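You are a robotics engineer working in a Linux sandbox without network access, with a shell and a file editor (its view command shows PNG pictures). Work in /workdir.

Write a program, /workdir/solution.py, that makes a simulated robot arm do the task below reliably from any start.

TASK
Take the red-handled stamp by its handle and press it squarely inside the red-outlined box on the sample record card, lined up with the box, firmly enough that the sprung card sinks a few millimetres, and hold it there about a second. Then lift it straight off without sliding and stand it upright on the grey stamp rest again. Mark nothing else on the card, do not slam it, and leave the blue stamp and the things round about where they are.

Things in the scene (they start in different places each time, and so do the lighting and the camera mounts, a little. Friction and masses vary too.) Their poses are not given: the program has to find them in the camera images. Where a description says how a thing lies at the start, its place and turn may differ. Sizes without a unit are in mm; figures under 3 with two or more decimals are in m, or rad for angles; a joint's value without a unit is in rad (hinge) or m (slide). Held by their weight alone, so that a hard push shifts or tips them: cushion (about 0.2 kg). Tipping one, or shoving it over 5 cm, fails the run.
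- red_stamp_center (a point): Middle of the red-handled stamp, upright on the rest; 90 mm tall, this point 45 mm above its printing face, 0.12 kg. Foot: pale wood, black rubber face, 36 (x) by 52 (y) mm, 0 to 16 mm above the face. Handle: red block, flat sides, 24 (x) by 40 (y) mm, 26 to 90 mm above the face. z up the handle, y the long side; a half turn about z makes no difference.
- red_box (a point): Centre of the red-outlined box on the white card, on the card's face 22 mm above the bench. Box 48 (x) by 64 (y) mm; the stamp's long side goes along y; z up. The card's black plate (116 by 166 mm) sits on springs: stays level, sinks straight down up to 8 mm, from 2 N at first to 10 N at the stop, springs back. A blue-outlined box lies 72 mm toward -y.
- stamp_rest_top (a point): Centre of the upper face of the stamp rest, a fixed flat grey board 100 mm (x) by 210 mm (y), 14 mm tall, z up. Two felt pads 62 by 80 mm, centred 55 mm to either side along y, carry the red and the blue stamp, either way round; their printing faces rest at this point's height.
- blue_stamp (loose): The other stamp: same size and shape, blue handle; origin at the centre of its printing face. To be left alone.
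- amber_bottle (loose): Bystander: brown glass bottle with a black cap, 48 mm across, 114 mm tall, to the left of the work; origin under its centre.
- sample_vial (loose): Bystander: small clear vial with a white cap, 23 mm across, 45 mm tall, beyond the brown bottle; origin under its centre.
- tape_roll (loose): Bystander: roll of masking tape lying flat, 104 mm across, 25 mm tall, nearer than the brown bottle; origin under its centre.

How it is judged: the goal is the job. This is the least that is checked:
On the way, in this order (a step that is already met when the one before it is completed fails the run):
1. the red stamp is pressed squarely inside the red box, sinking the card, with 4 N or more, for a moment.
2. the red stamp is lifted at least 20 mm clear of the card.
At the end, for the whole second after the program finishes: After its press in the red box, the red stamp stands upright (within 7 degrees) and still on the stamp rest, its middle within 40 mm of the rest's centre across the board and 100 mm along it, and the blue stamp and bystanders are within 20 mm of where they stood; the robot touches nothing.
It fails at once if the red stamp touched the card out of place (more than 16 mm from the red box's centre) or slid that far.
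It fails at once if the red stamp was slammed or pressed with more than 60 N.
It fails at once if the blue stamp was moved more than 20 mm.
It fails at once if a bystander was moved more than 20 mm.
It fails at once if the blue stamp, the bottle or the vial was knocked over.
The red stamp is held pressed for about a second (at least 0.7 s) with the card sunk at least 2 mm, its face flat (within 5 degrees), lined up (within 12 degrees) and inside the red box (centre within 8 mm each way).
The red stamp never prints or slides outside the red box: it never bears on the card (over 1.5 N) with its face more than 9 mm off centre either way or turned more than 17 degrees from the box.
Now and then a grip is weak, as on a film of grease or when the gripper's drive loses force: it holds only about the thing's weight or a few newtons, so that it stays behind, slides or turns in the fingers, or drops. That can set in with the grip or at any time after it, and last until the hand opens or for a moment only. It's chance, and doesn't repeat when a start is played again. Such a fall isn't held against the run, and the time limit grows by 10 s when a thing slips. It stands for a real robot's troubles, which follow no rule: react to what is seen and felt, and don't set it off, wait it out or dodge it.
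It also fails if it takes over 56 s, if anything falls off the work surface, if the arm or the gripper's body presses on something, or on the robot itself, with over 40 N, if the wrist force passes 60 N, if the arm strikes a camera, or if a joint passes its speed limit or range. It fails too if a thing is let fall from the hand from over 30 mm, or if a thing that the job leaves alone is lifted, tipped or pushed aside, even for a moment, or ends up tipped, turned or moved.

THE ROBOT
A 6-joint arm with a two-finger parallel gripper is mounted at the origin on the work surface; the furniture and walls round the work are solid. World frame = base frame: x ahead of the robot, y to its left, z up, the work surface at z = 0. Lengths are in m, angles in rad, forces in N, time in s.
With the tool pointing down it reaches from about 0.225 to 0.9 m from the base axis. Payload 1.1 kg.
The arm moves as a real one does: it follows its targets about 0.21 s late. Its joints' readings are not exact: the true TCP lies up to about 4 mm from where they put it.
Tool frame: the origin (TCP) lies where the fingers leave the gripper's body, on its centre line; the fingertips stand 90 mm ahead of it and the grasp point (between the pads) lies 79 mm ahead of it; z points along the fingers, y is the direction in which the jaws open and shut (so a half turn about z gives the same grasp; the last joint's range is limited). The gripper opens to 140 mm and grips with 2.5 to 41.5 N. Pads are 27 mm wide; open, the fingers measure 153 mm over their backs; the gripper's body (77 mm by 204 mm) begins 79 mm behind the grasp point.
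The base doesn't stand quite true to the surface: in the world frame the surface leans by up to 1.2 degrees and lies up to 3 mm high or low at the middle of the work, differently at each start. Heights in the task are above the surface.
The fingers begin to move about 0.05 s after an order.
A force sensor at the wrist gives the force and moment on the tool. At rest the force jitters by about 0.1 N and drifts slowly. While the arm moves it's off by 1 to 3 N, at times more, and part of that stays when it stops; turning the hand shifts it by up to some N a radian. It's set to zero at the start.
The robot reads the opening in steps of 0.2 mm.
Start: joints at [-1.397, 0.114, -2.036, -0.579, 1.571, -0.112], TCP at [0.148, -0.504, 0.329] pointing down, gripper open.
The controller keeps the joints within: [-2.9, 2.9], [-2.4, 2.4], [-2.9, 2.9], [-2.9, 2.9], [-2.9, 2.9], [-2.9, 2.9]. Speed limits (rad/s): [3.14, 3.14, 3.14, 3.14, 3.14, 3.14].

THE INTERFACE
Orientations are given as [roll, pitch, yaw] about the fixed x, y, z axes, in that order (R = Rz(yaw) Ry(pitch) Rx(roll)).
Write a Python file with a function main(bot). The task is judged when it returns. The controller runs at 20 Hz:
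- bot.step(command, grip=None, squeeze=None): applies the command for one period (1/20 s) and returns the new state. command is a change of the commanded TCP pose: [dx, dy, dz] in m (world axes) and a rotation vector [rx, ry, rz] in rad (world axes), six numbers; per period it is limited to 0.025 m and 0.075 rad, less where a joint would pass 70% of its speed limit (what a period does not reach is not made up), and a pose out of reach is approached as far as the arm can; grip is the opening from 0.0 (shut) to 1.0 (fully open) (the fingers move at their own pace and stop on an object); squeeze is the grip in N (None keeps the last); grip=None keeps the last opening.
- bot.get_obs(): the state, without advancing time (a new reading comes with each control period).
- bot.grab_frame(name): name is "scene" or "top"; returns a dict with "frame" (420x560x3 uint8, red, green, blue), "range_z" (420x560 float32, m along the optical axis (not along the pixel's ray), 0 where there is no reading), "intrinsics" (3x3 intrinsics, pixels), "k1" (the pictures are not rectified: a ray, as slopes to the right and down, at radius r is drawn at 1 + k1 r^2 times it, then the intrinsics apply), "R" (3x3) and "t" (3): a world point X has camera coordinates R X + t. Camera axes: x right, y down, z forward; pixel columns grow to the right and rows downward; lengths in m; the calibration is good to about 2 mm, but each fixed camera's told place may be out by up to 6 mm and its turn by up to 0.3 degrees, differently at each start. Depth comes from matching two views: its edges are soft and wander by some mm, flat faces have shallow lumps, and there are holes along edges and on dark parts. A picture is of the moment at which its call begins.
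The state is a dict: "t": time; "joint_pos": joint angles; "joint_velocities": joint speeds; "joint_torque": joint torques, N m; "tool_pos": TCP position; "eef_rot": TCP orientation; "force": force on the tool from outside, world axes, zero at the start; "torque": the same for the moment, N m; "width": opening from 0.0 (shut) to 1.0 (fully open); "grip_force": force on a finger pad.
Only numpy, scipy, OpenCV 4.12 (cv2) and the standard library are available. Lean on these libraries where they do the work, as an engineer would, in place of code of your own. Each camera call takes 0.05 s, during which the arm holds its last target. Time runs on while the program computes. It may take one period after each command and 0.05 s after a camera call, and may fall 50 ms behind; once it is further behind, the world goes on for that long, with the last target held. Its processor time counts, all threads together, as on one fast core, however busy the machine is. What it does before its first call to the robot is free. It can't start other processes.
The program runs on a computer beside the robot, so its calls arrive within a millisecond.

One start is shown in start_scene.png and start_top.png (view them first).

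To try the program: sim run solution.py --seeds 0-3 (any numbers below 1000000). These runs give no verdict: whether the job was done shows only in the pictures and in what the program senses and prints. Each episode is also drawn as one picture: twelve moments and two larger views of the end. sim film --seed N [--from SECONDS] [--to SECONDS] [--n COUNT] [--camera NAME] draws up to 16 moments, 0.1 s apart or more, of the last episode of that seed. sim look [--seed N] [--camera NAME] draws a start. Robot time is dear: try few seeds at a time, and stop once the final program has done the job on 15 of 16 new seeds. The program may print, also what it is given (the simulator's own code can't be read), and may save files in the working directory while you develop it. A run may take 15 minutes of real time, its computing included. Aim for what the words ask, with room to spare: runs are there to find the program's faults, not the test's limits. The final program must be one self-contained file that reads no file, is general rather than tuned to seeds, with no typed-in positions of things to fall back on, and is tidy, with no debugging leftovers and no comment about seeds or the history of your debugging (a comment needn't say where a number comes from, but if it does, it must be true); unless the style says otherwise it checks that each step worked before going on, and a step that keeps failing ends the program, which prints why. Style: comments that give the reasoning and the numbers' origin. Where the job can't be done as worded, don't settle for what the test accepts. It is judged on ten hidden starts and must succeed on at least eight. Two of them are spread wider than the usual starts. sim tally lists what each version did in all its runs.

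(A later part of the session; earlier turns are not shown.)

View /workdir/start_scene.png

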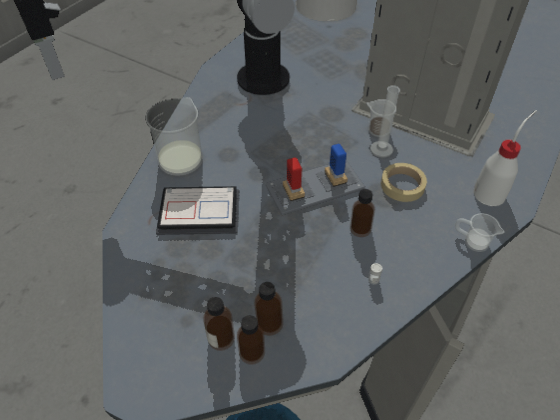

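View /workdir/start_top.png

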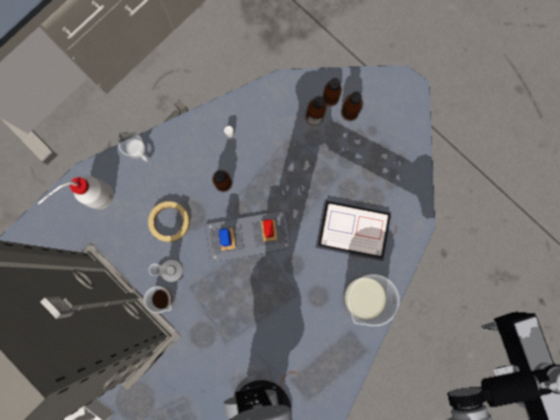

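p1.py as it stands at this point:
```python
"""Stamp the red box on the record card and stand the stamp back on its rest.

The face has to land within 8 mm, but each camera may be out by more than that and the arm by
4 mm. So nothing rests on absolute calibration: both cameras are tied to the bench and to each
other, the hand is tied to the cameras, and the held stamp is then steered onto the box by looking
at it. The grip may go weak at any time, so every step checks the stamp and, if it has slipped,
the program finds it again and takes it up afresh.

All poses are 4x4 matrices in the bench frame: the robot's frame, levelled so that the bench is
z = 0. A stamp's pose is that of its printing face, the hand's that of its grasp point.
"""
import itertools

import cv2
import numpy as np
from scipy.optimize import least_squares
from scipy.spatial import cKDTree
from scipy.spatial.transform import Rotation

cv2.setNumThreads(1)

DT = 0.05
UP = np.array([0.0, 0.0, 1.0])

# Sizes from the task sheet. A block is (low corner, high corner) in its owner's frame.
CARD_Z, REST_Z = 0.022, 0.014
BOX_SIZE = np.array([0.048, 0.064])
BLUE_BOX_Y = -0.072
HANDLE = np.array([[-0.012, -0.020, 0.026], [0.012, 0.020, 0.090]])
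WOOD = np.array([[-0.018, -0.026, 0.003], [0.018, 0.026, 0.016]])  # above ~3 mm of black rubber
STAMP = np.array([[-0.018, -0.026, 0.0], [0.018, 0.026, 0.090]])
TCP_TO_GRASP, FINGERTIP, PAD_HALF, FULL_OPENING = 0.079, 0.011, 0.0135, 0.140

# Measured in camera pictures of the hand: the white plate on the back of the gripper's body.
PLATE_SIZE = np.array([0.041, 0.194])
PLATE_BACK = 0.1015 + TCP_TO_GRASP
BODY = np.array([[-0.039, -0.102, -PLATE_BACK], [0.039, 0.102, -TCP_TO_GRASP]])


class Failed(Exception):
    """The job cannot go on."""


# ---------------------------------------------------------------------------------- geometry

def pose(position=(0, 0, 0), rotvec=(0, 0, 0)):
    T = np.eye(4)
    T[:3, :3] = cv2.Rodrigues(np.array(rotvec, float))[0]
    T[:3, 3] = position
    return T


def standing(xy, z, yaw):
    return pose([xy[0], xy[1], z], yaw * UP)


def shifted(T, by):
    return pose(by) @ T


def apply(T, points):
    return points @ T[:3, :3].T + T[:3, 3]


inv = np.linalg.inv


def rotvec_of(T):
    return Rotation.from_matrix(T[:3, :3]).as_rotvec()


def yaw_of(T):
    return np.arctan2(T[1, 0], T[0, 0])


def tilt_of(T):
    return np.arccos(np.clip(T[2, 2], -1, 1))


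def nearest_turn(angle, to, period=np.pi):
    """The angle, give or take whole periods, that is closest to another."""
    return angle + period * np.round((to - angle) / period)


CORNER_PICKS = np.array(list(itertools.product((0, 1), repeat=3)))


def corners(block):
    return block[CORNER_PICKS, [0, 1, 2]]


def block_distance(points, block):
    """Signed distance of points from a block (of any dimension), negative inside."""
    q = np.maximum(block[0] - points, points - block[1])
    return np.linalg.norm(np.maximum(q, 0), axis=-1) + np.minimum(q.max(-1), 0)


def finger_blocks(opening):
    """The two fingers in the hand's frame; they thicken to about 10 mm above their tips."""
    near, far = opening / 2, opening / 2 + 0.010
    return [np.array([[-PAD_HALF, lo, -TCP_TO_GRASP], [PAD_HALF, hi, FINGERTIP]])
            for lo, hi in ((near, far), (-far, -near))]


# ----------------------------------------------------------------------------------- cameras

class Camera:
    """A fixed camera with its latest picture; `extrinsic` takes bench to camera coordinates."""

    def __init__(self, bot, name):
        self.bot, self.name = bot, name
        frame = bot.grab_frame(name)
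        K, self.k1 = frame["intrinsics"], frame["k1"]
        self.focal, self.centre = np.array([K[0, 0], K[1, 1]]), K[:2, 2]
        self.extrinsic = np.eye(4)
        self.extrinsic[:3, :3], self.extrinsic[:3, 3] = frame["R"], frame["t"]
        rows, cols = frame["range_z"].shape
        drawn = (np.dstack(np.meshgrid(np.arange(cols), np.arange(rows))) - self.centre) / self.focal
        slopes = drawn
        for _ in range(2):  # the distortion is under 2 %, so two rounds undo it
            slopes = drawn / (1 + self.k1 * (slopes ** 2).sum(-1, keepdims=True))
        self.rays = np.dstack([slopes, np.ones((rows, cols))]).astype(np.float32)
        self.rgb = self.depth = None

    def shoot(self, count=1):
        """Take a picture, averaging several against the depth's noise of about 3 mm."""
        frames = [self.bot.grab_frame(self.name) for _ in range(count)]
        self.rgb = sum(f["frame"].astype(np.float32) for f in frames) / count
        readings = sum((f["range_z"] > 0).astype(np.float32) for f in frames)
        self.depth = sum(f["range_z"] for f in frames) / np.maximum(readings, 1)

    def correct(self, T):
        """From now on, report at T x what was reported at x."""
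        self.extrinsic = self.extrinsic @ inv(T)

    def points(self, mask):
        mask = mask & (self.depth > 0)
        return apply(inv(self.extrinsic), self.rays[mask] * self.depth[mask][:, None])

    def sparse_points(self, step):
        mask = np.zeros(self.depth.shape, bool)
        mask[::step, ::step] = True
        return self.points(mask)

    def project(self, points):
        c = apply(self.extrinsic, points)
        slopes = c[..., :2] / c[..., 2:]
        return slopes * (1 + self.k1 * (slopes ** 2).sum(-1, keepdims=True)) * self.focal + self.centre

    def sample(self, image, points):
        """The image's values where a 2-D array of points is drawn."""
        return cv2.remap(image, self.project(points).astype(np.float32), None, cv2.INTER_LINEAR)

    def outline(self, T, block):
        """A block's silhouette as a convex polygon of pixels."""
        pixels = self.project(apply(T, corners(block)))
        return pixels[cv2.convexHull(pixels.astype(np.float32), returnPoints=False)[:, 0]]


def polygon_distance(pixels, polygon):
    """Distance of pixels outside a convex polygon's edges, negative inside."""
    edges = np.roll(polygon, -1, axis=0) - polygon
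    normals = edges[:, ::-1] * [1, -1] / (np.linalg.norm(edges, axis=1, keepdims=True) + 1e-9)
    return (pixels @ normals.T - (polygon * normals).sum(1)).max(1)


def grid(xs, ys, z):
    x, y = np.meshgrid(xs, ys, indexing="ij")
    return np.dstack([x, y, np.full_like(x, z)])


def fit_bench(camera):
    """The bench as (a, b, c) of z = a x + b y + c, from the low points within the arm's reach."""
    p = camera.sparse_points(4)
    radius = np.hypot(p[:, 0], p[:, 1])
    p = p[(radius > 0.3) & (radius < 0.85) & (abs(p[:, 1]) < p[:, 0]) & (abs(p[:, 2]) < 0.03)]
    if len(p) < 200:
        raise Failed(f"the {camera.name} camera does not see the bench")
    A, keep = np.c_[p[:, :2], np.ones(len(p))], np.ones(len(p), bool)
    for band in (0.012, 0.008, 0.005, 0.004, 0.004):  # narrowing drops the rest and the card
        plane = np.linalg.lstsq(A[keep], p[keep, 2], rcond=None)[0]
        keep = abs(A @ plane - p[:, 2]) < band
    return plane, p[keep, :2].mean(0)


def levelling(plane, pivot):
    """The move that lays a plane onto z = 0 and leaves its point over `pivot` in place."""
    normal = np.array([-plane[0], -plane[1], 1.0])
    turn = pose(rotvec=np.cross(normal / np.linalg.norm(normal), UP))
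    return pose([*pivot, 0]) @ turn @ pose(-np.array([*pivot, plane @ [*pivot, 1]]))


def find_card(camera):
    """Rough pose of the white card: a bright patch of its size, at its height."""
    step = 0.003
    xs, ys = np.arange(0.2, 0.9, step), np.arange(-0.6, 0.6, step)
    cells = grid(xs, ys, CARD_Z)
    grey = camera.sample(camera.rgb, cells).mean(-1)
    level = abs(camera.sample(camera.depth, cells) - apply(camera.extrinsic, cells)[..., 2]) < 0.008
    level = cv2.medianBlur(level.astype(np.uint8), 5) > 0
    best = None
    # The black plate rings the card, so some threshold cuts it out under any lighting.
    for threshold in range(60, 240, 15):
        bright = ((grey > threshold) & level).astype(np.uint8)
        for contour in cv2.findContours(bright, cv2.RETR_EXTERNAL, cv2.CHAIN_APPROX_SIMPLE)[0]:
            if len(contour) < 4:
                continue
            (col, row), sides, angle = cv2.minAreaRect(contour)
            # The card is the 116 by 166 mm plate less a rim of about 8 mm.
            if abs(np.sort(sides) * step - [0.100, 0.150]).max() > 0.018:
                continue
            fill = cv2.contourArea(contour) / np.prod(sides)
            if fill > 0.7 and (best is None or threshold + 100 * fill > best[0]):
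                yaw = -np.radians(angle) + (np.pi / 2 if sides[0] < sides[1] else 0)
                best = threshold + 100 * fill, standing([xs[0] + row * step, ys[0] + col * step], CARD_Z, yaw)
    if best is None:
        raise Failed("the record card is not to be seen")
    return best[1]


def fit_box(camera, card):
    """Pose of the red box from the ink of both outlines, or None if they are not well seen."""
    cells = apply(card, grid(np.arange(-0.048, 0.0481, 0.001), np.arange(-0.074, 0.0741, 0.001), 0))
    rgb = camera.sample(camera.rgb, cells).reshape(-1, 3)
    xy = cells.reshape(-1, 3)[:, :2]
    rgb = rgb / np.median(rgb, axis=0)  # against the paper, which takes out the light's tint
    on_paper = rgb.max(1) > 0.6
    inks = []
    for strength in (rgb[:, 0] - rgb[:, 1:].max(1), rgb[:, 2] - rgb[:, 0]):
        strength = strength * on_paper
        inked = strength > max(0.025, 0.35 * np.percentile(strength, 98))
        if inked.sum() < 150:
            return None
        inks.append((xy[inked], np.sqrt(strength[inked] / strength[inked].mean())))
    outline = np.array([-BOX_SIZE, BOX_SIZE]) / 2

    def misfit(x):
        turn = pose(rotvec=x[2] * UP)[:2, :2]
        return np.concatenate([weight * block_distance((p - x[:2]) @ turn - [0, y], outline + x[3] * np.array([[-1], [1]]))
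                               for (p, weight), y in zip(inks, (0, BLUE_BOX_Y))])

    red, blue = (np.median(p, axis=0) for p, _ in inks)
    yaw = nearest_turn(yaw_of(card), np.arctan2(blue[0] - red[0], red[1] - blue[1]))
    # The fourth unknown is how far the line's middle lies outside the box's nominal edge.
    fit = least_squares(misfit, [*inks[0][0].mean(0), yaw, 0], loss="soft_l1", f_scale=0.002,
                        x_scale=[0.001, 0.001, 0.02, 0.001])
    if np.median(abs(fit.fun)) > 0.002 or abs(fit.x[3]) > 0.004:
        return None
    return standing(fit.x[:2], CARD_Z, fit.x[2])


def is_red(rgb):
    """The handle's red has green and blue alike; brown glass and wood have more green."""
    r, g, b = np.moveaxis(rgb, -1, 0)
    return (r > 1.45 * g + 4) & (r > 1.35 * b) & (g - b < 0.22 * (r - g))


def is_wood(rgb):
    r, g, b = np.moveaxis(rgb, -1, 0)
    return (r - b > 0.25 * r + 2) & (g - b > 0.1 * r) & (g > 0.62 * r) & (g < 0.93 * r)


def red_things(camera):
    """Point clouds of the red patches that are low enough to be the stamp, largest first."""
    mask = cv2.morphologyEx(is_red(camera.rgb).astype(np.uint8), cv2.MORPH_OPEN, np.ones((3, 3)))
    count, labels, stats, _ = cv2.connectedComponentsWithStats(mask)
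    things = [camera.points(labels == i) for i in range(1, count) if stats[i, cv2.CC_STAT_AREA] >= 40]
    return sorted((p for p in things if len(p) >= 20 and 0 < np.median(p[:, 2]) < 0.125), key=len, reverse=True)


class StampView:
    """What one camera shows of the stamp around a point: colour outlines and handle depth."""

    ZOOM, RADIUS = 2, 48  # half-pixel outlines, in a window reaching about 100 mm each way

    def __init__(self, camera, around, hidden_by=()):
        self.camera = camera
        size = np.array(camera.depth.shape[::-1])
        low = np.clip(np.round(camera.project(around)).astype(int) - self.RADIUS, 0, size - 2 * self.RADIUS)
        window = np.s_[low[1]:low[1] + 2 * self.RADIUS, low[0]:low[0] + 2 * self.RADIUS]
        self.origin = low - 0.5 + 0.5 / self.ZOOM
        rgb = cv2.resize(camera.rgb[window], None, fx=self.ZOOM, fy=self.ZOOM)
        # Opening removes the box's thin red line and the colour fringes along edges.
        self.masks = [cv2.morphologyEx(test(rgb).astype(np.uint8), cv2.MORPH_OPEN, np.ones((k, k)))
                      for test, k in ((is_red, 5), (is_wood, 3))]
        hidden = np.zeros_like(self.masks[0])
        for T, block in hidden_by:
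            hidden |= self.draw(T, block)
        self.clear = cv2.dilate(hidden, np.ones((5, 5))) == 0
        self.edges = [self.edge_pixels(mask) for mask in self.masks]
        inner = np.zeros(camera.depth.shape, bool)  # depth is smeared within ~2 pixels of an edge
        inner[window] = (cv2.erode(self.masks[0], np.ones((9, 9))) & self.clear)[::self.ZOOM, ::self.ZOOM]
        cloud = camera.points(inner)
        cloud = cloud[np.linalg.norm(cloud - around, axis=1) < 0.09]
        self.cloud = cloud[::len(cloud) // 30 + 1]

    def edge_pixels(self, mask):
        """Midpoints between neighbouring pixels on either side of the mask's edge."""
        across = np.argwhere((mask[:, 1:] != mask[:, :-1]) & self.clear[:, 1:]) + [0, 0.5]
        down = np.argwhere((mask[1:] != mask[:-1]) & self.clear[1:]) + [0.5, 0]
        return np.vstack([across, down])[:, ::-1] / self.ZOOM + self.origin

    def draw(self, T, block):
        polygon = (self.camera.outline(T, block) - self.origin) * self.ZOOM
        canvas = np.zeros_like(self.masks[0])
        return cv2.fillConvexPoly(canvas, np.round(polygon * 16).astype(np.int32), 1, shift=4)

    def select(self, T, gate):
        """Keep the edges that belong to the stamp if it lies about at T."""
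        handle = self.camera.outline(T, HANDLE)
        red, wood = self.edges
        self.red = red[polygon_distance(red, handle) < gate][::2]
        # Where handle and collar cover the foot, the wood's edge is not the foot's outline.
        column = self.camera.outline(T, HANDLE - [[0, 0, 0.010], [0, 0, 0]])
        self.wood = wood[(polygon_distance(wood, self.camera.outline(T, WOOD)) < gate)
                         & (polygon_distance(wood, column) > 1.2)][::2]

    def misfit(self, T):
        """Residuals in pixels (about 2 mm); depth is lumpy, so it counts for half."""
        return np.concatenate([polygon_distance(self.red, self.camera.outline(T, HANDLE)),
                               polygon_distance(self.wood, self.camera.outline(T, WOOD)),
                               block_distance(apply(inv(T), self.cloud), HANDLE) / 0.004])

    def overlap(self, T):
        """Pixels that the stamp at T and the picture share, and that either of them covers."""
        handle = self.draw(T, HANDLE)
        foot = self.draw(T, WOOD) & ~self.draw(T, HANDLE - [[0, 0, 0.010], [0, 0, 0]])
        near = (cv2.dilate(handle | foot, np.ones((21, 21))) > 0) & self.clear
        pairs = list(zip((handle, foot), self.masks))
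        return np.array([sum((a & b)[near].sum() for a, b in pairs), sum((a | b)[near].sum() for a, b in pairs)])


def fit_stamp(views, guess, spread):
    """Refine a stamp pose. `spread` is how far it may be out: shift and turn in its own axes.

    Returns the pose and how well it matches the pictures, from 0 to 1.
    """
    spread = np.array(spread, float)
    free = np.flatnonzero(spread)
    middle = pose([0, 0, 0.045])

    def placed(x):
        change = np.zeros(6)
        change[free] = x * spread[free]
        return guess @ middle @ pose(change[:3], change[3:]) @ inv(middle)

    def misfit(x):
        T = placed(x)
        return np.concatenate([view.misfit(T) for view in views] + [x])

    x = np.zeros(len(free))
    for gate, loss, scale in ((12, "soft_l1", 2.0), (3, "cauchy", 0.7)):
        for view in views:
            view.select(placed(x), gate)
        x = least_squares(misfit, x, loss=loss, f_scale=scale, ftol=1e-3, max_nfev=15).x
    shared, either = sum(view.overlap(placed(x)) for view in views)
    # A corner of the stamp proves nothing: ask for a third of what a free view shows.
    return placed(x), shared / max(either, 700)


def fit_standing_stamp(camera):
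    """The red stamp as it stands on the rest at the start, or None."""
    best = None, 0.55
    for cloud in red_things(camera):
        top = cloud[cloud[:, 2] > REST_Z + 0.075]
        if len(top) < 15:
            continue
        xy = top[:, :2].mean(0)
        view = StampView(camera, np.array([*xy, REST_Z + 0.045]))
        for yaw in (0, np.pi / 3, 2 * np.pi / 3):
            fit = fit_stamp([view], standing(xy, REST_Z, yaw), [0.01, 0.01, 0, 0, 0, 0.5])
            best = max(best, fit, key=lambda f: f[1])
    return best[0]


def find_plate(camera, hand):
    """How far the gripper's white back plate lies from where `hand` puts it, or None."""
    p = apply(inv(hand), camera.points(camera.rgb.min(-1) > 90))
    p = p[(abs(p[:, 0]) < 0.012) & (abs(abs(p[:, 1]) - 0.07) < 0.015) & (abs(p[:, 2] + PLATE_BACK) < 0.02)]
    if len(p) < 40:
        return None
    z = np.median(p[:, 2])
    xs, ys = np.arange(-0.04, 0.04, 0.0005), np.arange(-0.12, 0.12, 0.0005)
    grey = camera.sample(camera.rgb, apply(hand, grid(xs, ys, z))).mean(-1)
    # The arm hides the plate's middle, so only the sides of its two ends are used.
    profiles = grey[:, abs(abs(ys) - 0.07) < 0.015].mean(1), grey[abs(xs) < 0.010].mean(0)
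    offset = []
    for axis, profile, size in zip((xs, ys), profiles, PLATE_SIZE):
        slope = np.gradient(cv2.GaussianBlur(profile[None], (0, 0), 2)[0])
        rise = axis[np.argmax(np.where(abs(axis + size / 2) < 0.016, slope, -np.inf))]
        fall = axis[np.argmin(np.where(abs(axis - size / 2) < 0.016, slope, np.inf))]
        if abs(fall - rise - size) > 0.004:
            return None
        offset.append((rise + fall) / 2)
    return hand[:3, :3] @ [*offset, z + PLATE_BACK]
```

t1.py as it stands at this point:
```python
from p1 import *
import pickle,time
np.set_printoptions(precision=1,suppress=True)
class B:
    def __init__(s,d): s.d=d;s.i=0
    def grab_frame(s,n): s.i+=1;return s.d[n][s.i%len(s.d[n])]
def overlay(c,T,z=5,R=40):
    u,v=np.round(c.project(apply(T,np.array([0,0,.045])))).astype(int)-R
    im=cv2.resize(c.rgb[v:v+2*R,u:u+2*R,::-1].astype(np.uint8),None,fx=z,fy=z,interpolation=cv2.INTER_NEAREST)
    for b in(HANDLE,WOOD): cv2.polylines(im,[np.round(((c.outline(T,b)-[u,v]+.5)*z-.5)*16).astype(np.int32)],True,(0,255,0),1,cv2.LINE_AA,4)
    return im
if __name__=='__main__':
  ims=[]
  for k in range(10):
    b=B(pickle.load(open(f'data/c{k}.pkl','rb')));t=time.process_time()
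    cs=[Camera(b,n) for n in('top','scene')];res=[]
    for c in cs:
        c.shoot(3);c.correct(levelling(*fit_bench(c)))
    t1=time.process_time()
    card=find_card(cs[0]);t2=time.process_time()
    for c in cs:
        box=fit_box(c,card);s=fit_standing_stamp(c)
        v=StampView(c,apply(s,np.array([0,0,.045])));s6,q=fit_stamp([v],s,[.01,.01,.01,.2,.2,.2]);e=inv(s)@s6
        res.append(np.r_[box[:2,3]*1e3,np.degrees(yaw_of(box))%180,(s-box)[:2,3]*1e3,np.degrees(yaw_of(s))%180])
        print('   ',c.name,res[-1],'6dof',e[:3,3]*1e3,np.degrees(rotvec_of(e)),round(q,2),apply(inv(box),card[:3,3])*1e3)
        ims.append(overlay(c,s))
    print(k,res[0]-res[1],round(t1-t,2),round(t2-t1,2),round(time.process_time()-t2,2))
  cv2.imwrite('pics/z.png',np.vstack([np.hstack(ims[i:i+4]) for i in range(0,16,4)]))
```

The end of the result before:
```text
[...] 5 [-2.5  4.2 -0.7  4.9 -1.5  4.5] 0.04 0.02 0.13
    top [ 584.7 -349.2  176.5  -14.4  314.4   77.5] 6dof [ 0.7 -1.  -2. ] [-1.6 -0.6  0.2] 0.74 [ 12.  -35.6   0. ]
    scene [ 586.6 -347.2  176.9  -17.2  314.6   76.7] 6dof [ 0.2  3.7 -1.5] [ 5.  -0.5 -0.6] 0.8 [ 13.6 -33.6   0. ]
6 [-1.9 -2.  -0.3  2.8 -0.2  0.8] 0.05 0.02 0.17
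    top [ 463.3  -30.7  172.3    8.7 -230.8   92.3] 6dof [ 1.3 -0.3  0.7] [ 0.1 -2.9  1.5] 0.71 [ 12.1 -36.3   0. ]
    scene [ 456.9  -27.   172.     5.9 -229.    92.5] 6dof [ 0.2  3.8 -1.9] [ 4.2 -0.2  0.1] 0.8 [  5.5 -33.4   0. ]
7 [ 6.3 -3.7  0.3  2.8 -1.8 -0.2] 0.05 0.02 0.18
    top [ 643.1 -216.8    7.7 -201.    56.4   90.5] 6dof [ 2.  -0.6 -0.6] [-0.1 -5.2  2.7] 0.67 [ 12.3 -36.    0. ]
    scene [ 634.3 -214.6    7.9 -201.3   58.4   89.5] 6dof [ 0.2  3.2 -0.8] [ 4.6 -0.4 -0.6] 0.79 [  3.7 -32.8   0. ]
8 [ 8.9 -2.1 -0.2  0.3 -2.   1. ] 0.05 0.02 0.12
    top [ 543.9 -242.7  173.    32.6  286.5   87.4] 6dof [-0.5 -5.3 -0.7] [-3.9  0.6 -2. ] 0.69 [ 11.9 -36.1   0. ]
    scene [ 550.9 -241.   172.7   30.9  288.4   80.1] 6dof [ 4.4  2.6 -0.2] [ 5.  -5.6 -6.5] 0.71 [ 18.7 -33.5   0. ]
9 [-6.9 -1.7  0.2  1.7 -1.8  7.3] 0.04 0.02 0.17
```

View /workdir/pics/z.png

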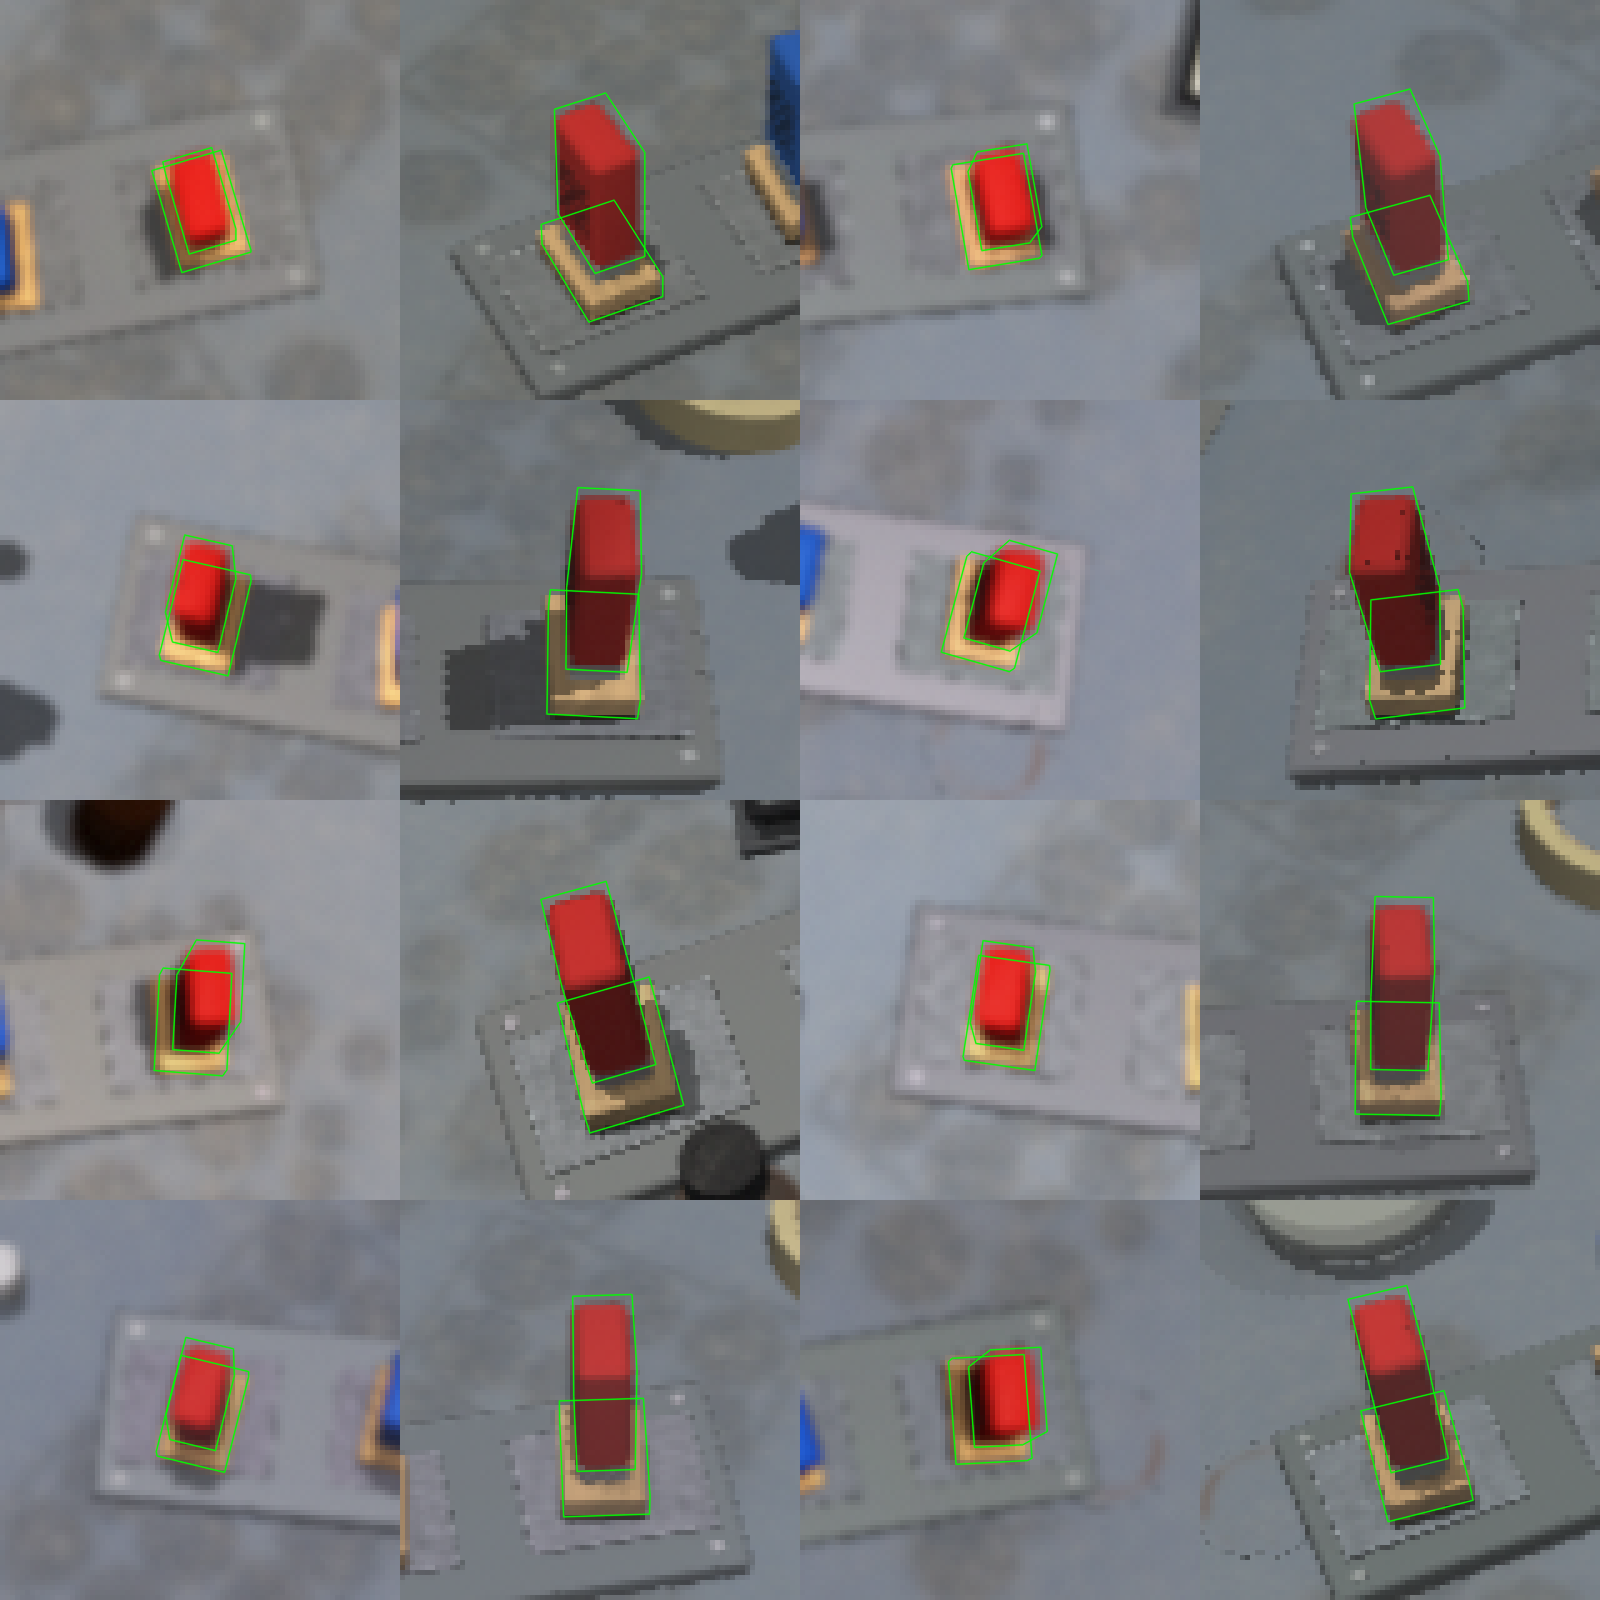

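```bash
cd /workdir; cat > t2.py <<'E'
from t1 import *
V=[];ims=[]
for k in range(10):
    b=B(pickle.load(open(f'data/c{k}.pkl','rb')))
    for n in('top','scene'):
        c=Camera(b,n);c.shoot(3);c.correct(levelling(*fit_bench(c)));s=fit_standing_stamp(c)
        v=StampView(c,apply(s,np.array([0,0,.045])));v.select(s,3);V.append((n,c,s,v))
        u,w=np.round(c.project(apply(s,np.array([0,0,.045])))).astype(int)-26
        im=cv2.resize(c.rgb[w:w+52,u:u+52,::-1].astype(np.uint8),None,fx=7,fy=7,interpolation=cv2.INTER_NEAREST)
        for e,col in zip(v.edges,((0,255,0),(255,255,0))):
            for p in e: cv2.circle(im,tuple(np.round((p-[u,w]+.5)*7).astype(int).tolist()),1,col,-1)
        ims.append(im)
cv2.imwrite('pics/z.png',np.vstack([np.hstack(ims[i:i+5]) for i in range(0,20,5)]))
def hull(c,T,P):
    px=c.project(apply(T,P));return px[cv2.convexHull(px.astype(np.float32),returnPoints=False)[:,0]]
def ring(a,b,z,ch): return [(sx*(a-i*ch),sy*(b-(1-i)*ch),z) for sx in(-1,1) for sy in(-1,1) for i in(0,1)]
def shapes(p):
    a,b,z0,r,ch,wa,wb,wz0,wz1=p*1e-3
    return np.array(ring(a,b,z0,ch)+ring(a,b,.09-r,ch)+ring(a-r,b-r,.09,0)),np.array(ring(wa,wb,wz0,0)+ring(wa,wb,wz1,0))
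p0=np.array([12,20,26,3,2,18,26,3,16.])
for name in('scene','top'):
    W=[v for v in V if v[0]==name]
    def f(x):
        H,F=shapes(x[:9]);r=[(x[:9]-p0)*.3]
        for i,(n,c,s,v) in enumerate(W):
            d=x[9+3*i:12+3*i];T=s@standing(d[:2]*1e-3,0,np.radians(d[2]))
            r+=[polygon_distance(v.red,hull(c,T,H)),polygon_distance(v.wood,hull(c,T,F))]
        return np.concatenate(r)
    o=least_squares(f,np.r_[p0,np.zeros(30)],loss='cauchy',f_scale=.5,max_nfev=40);print(name,o.x[:9],np.median(abs(o.fun)));print(o.x[9:].reshape(-1,3).T)
    print([round(float(np.median(block_distance(apply(inv(s@standing(o.x[9+3*i:11+3*i]*1e-3,0,0)),v.cloud),HANDLE)))*1e3,1) for i,(n,c,s,v) in enumerate(W)])
E
OMP_NUM_THREADS=1 python3 t2.py
```

View /workdir/pics/z.png

```text
scene [11.  19.5 28.   3.4  3.3 17.3 24.8  1.9 14.5] 0.17457340515596798
[[-1.1 -1.  -0.4 -0.7 -0.2 -0.4 -0.9 -0.2 -0.4 -1. ]
 [ 0.2 -0.7 -0.1  0.2 -0.2 -0.6 -0.5 -0.3 -0.2 -0.5]
 [ 4.3  4.3  3.3 -5.  -2.3  2.7  0.3  2.6  2.9  4.9]]
[-0.8, -0.4, -1.1, 0.3, -0.7, -0.0, -0.4, -0.2, 0.2, -0.3]
top [10.  17.4 29.6 -1.5  4.  19.  26.8  4.5  4.5] 0.20838634259182243
[[-0.1 -1.3  0.3  1.6  1.9  0.5  0.5 -1.7  1.4  0.7]
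 [-0.2  0.2 -0.6  0.4  0.7 -0.6  0.6  0.7 -0.4 -0.8]
 [ 0.6  1.6  1.4  5.4  5.7  1.1 -1.5 -2.3  3.1 -1.3]]
[-1.2, -2.8, 1.4, -2.7, -1.9, -3.1, -2.0, 0.1, -1.5, -1.5]
```

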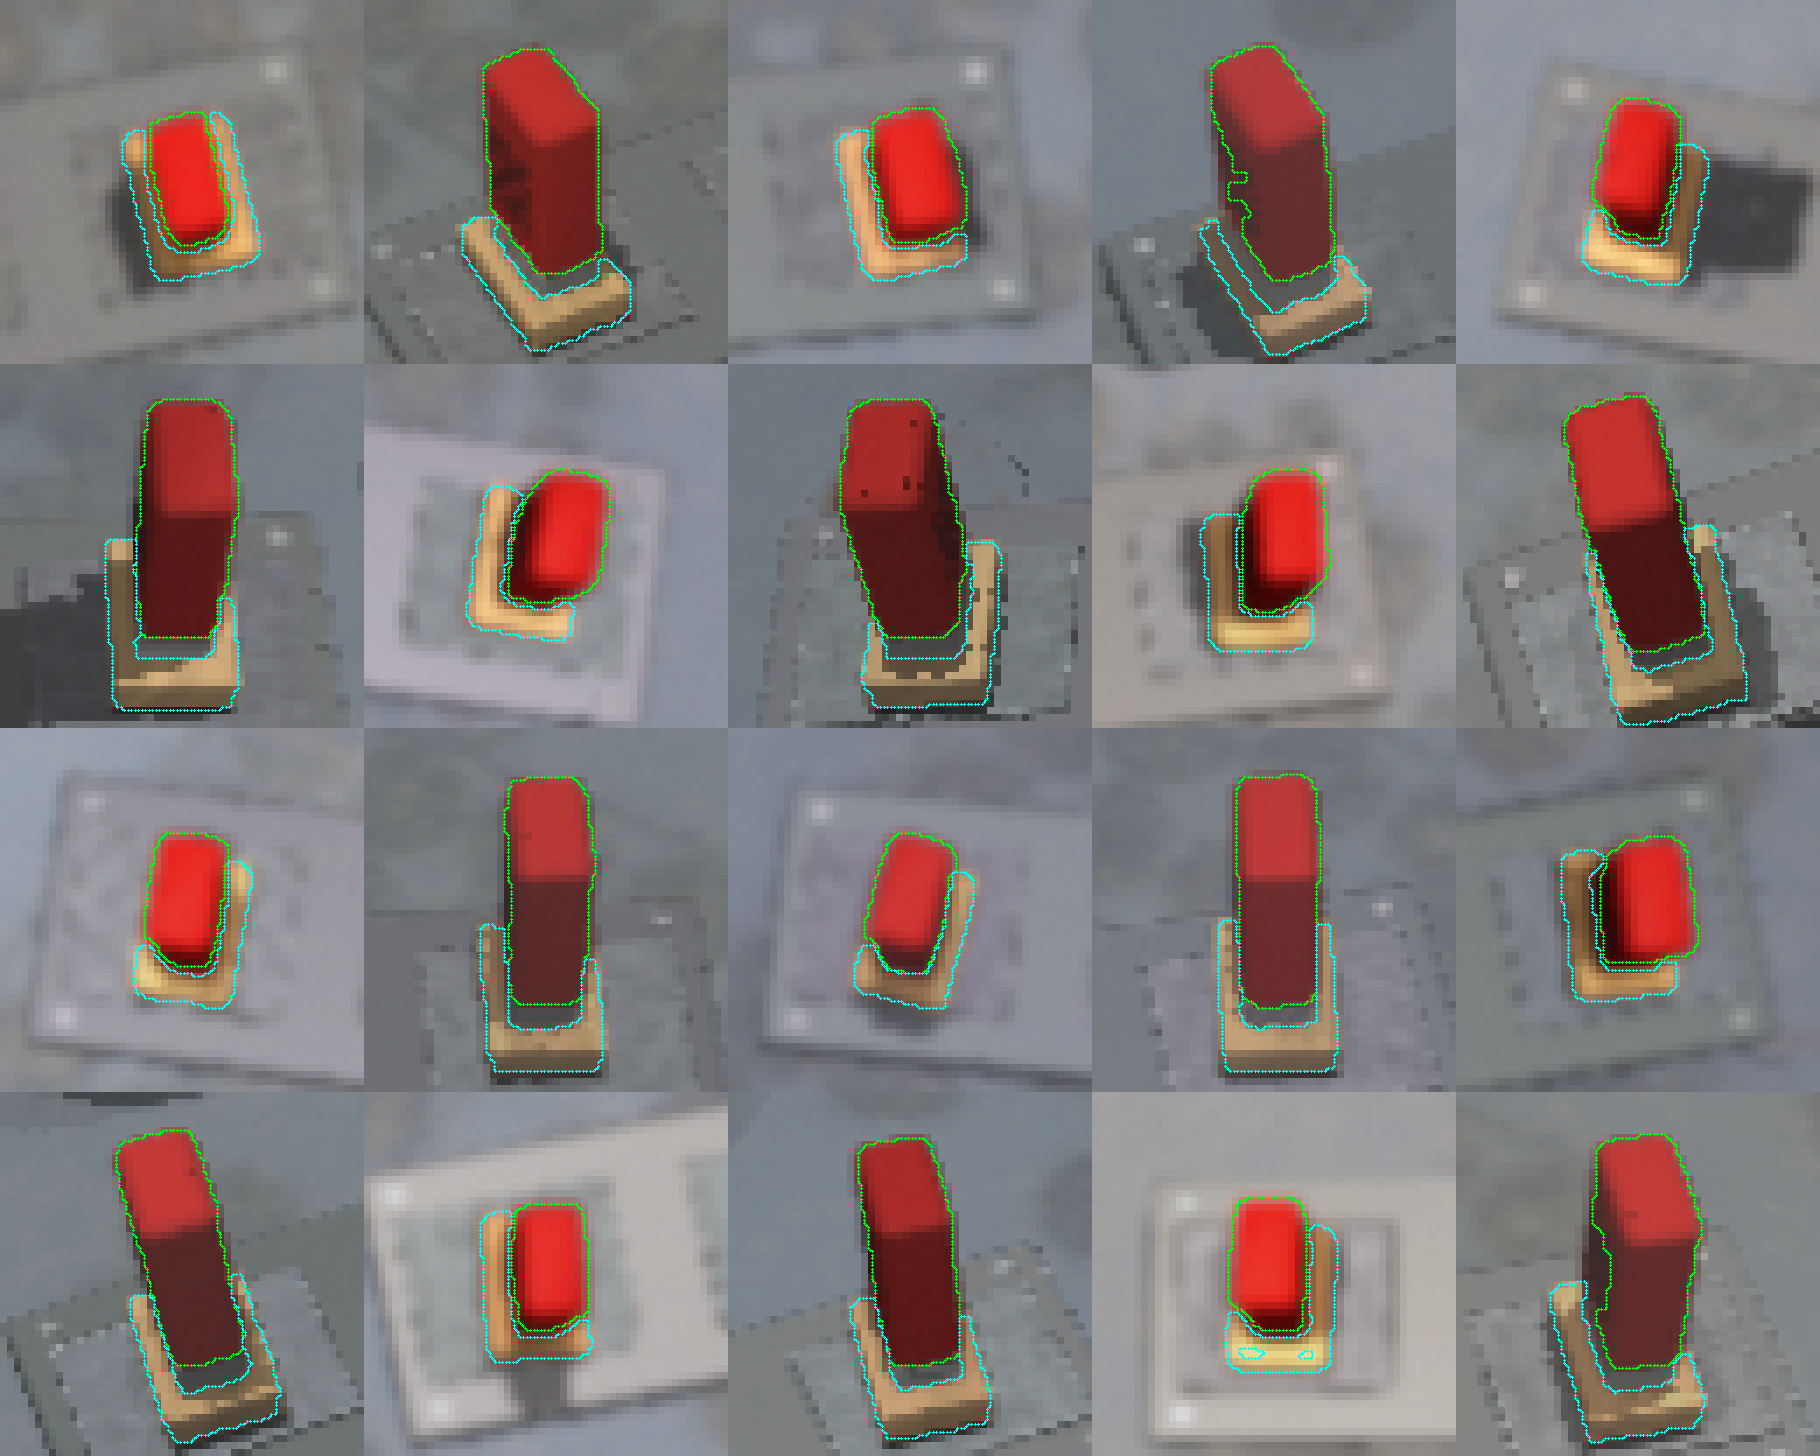

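```bash
cd /workdir; python3 - <<'E'
s=open('p1.py').read()
s=s.replace('''def block_distance(''','''def bevelled(block, bevel):
    """Corners of a block whose upright and upper edges are cut off."""
    c = corners(block)
    inward, top = -np.sign(c - block.mean(0)) * bevel, CORNER_PICKS[:, 2:]
    sides = [c + inward * keep + top * inward * UP for keep in ([1, 0, 0], [0, 1, 0])]
    return np.vstack(sides + [(c + inward * [1, 1, 0])[top[:, 0] == 1]])


# Silhouette models. The 3.5 mm bevel was fitted to pictures of the handle's rounded edges.
HANDLE_SHAPE = bevelled(HANDLE + [[0, 0, 0.001], [0, 0, 0]], 0.0035)
WOOD_SHAPE = corners(WOOD)
COLUMN_SHAPE = corners(np.array([[*HANDLE[0, :2], WOOD[1, 2]], HANDLE[1]]))  # handle and collar


def block_distance(''')
s=s.replace('''    def outline(self, T, block):
        """A block's silhouette as a convex polygon of pixels."""
        pixels = self.project(apply(T, corners(block)))''','''    def outline(self, T, shape):
        """The silhouette of a convex shape, given by its corners, as a polygon of pixels."""
        pixels = self.project(apply(T, shape))''')
s=s.replace("hidden |= self.draw(T, block)","hidden |= self.draw(T, corners(block))")
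s=s.replace('''def draw(self, T, block):
        polygon = (self.camera.outline(T, block)''','''def draw(self, T, shape):
        polygon = (self.camera.outline(T, shape)''')
a=s.index("    def select(");b=s.index("    def overlap(")
s=s[:a]+'''    def distances(self, T, edges):
        return [polygon_distance(pixels, self.camera.outline(T, shape))
                for pixels, shape in zip(edges, (HANDLE_SHAPE, WOOD_SHAPE))]

    def select(self, T, gate):
        """Keep the edges that belong to the stamp if it lies about at T."""
        red, wood = self.edges
        # Where handle and collar cover the foot, the wood's edge is not the foot's outline.
        edges = red, wood[polygon_distance(wood, self.camera.outline(T, COLUMN_SHAPE)) > 1.2]
        self.used = [pixels[d < gate][::2] for pixels, d in zip(edges, self.distances(T, edges))]
        # Blur and background make a colour mask up to a pixel too fat or too thin all round.
        self.swell = [np.clip(np.median(d), -0.8, 0.8) if len(d) else 0 for d in self.distances(T, self.used)]

    def misfit(self, T):
        """Residuals in pixels (about 2 mm); depth is lumpy, so it counts for half."""
        return np.concatenate([d - swell for d, swell in zip(self.distances(T, self.used), self.swell)]
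                              + [block_distance(apply(inv(T), self.cloud), HANDLE) / 0.004])

'''+s[b:]
s=s.replace("handle = self.draw(T, HANDLE)","handle = self.draw(T, HANDLE_SHAPE)").replace("self.draw(T, WOOD) & ~self.draw(T, HANDLE - [[0, 0, 0.010], [0, 0, 0]])","self.draw(T, WOOD_SHAPE) & ~self.draw(T, COLUMN_SHAPE)")
s=s.replace('(3, "cauchy", 0.7))','(4, "cauchy", 1.0), (3, "cauchy", 0.5))')
s=s.replace("(g < 0.93 * r)","(g < 0.95 * r)")
open('p1.py','w').write(s)
t=open('t1.py').read().replace("(HANDLE,WOOD)","(HANDLE_SHAPE,WOOD_SHAPE)");open('t1.py','w').write(t)
E
OMP_NUM_THREADS=1 python3 t1.py
```

```text
    top [ 454.  -326.   171.1   -9.7  303.6  102.9] 6dof [ 0.1  0.6 -1.1] [ 1.1  0.  -0.1] 0.76 [ 12.  -36.2   0. ]
    scene [ 462.2 -333.3  171.2  -11.9  302.9  102.9] 6dof [ 0.1 -1.5 -0.3] [-2.2  0.1 -1. ] 0.84 [ 21.1 -42.2   0. ]
0 [-8.2  7.2 -0.1  2.3  0.7  0. ] 0.06 0.02 0.21
    top [ 590.2 -362.1  166.   -94.8  225.1  102.7] 6dof [ 0.4 -0.2 -3.9] [-0.9 -0.6  0.2] 0.79 [ 12.3 -36.5   0. ]
    scene [ 581.8 -359.2  166.   -98.8  227.9   98.9] 6dof [ 0.1 -1.4 -0.3] [-2.1 -0.1  0.3] 0.77 [  3.5 -35.8   0. ]
1 [ 8.3 -2.8  0.   3.9 -2.8  3.8] 0.05 0.02 0.2
    top [ 496.9 -333.6  168.2  145.6  334.6   76.3] 6dof [-1.5  0.4  1.1] [-0.   1.8  1.1] 0.71 [ 12.4 -36.    0. ]
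    scene [ 492.5 -329.1  168.5  140.9  333.    75.9] 6dof [-0.1 -1.5 -0. ] [-2.2 -0.2 -1.4] 0.79 [  7.1 -32.5   0. ]
2 [ 4.3 -4.5 -0.3  4.6  1.6  0.4] 0.04 0.02 0.17
    top [ 563.   -82.4    2.4  -40.3 -246.5   78. ] 6dof [-0.8  0.5 -1.8] [1.2 0.7 0.6] 0.76 [ 12.2 -35.5   0. ]
    scene [ 560.8  -78.     2.4  -42.1 -246.3   80.5] 6dof [ 0.4 -1.9  0.7] [-1.9 -0.2 -0.2] 0.82 [ 10.1 -31.    0. ]
3 [ 2.3 -4.5 -0.1  1.7 -0.2 -2.5] 0.04 0.01 0.17
    top [ 500.7 -157.   176.9  146.3 -117.3   90. ] 6dof [-0.  -0.2 -2.4] [ 0.6 -0.4 -0.7] 0.74 [ 11.9 -35.7   0. ]
    scene [ 501.5 -160.   177.3  144.  -115.4   92.4] 6dof [ 0.3  0.  -0.7] [-0.5 -0.4  0.2] 0.81 [ 12.6 -38.7   0. ]
4 [-0.8  3.  -0.4  2.3 -1.9 -2.4] 0.04 0.02 0.21
    top [ 540.3 -306.1  167.6    0.1  295.4   79.1] 6dof [-0.9  0.7 -2.3] [ 1.3  1.2 -0.3] 0.73 [ 12.  -35.9   0. ]
    scene [ 542.7 -310.3  168.3   -5.6  295.8   78.7] 6dof [ 0.1 -1.4  0.1] [-1.6 -0.2  0.2] 0.78 [ 14.8 -39.6   0. ]
5 [-2.5  4.2 -0.7  5.7 -0.4  0.4] 0.05 0.02 0.19
    top [ 584.7 -349.2  176.5  -14.1  315.    76.1] 6dof [-1.1  0.  -2.2] [0.1 1.  1.7] 0.72 [ 12.  -35.6   0. ]
    scene [ 586.6 -347.2  176.9  -16.9  313.3   76.3] 6dof [ 0.4  0.6 -0.4] [ 0.5 -0.3 -0.5] 0.81 [ 13.6 -33.6   0. ]
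6 [-1.9 -2.  -0.3  2.8  1.7 -0.2] 0.04 0.02 0.15
    top [ 463.3  -30.7  172.3   10.6 -229.7   92.7] 6dof [0.3 1.3 0.8] [ 1.5 -0.1  0.9] 0.76 [ 12.1 -36.3   0. ]
    scene [ 456.9  -27.   172.     6.3 -229.2   95. ] 6dof [ 0.2 -0.9  0. ] [-1.2 -0.3 -0.2] 0.79 [  5.5 -33.4   0. ]
7 [ 6.3 -3.7  0.3  4.3 -0.5 -2.2] 0.04 0.02 0.15
    top [ 643.1 -216.8    7.7 -199.8   57.6   93.2] 6dof [-0.2  0.6 -1.1] [1.  0.4 0.7] 0.77 [ 12.3 -36.    0. ]
    scene [ 634.3 -214.6    7.9 -201.1   57.9   92.9] 6dof [-0.3 -2.3  0.5] [-2.2  0.2 -0.3] 0.77 [  3.7 -32.8   0. ]
8 [ 8.9 -2.1 -0.2  1.3 -0.4  0.4] 0.04 0.01 0.15
    top [ 543.9 -242.7  173.    33.5  287.3   86.2] 6dof [-0.6 -1.3 -1.1] [-0.6  1.1  1. ] 0.74 [ 11.9 -36.1   0. ]
    scene [ 550.9 -241.   172.7   31.   287.7   85.5] 6dof [-0.6 -2.   0.3] [-1.9  0.1 -0.2] 0.75 [ 18.7 -33.5   0. ]
9 [-6.9 -1.7  0.2  2.5 -0.3  0.7] 0.04 0.02 0.14
```

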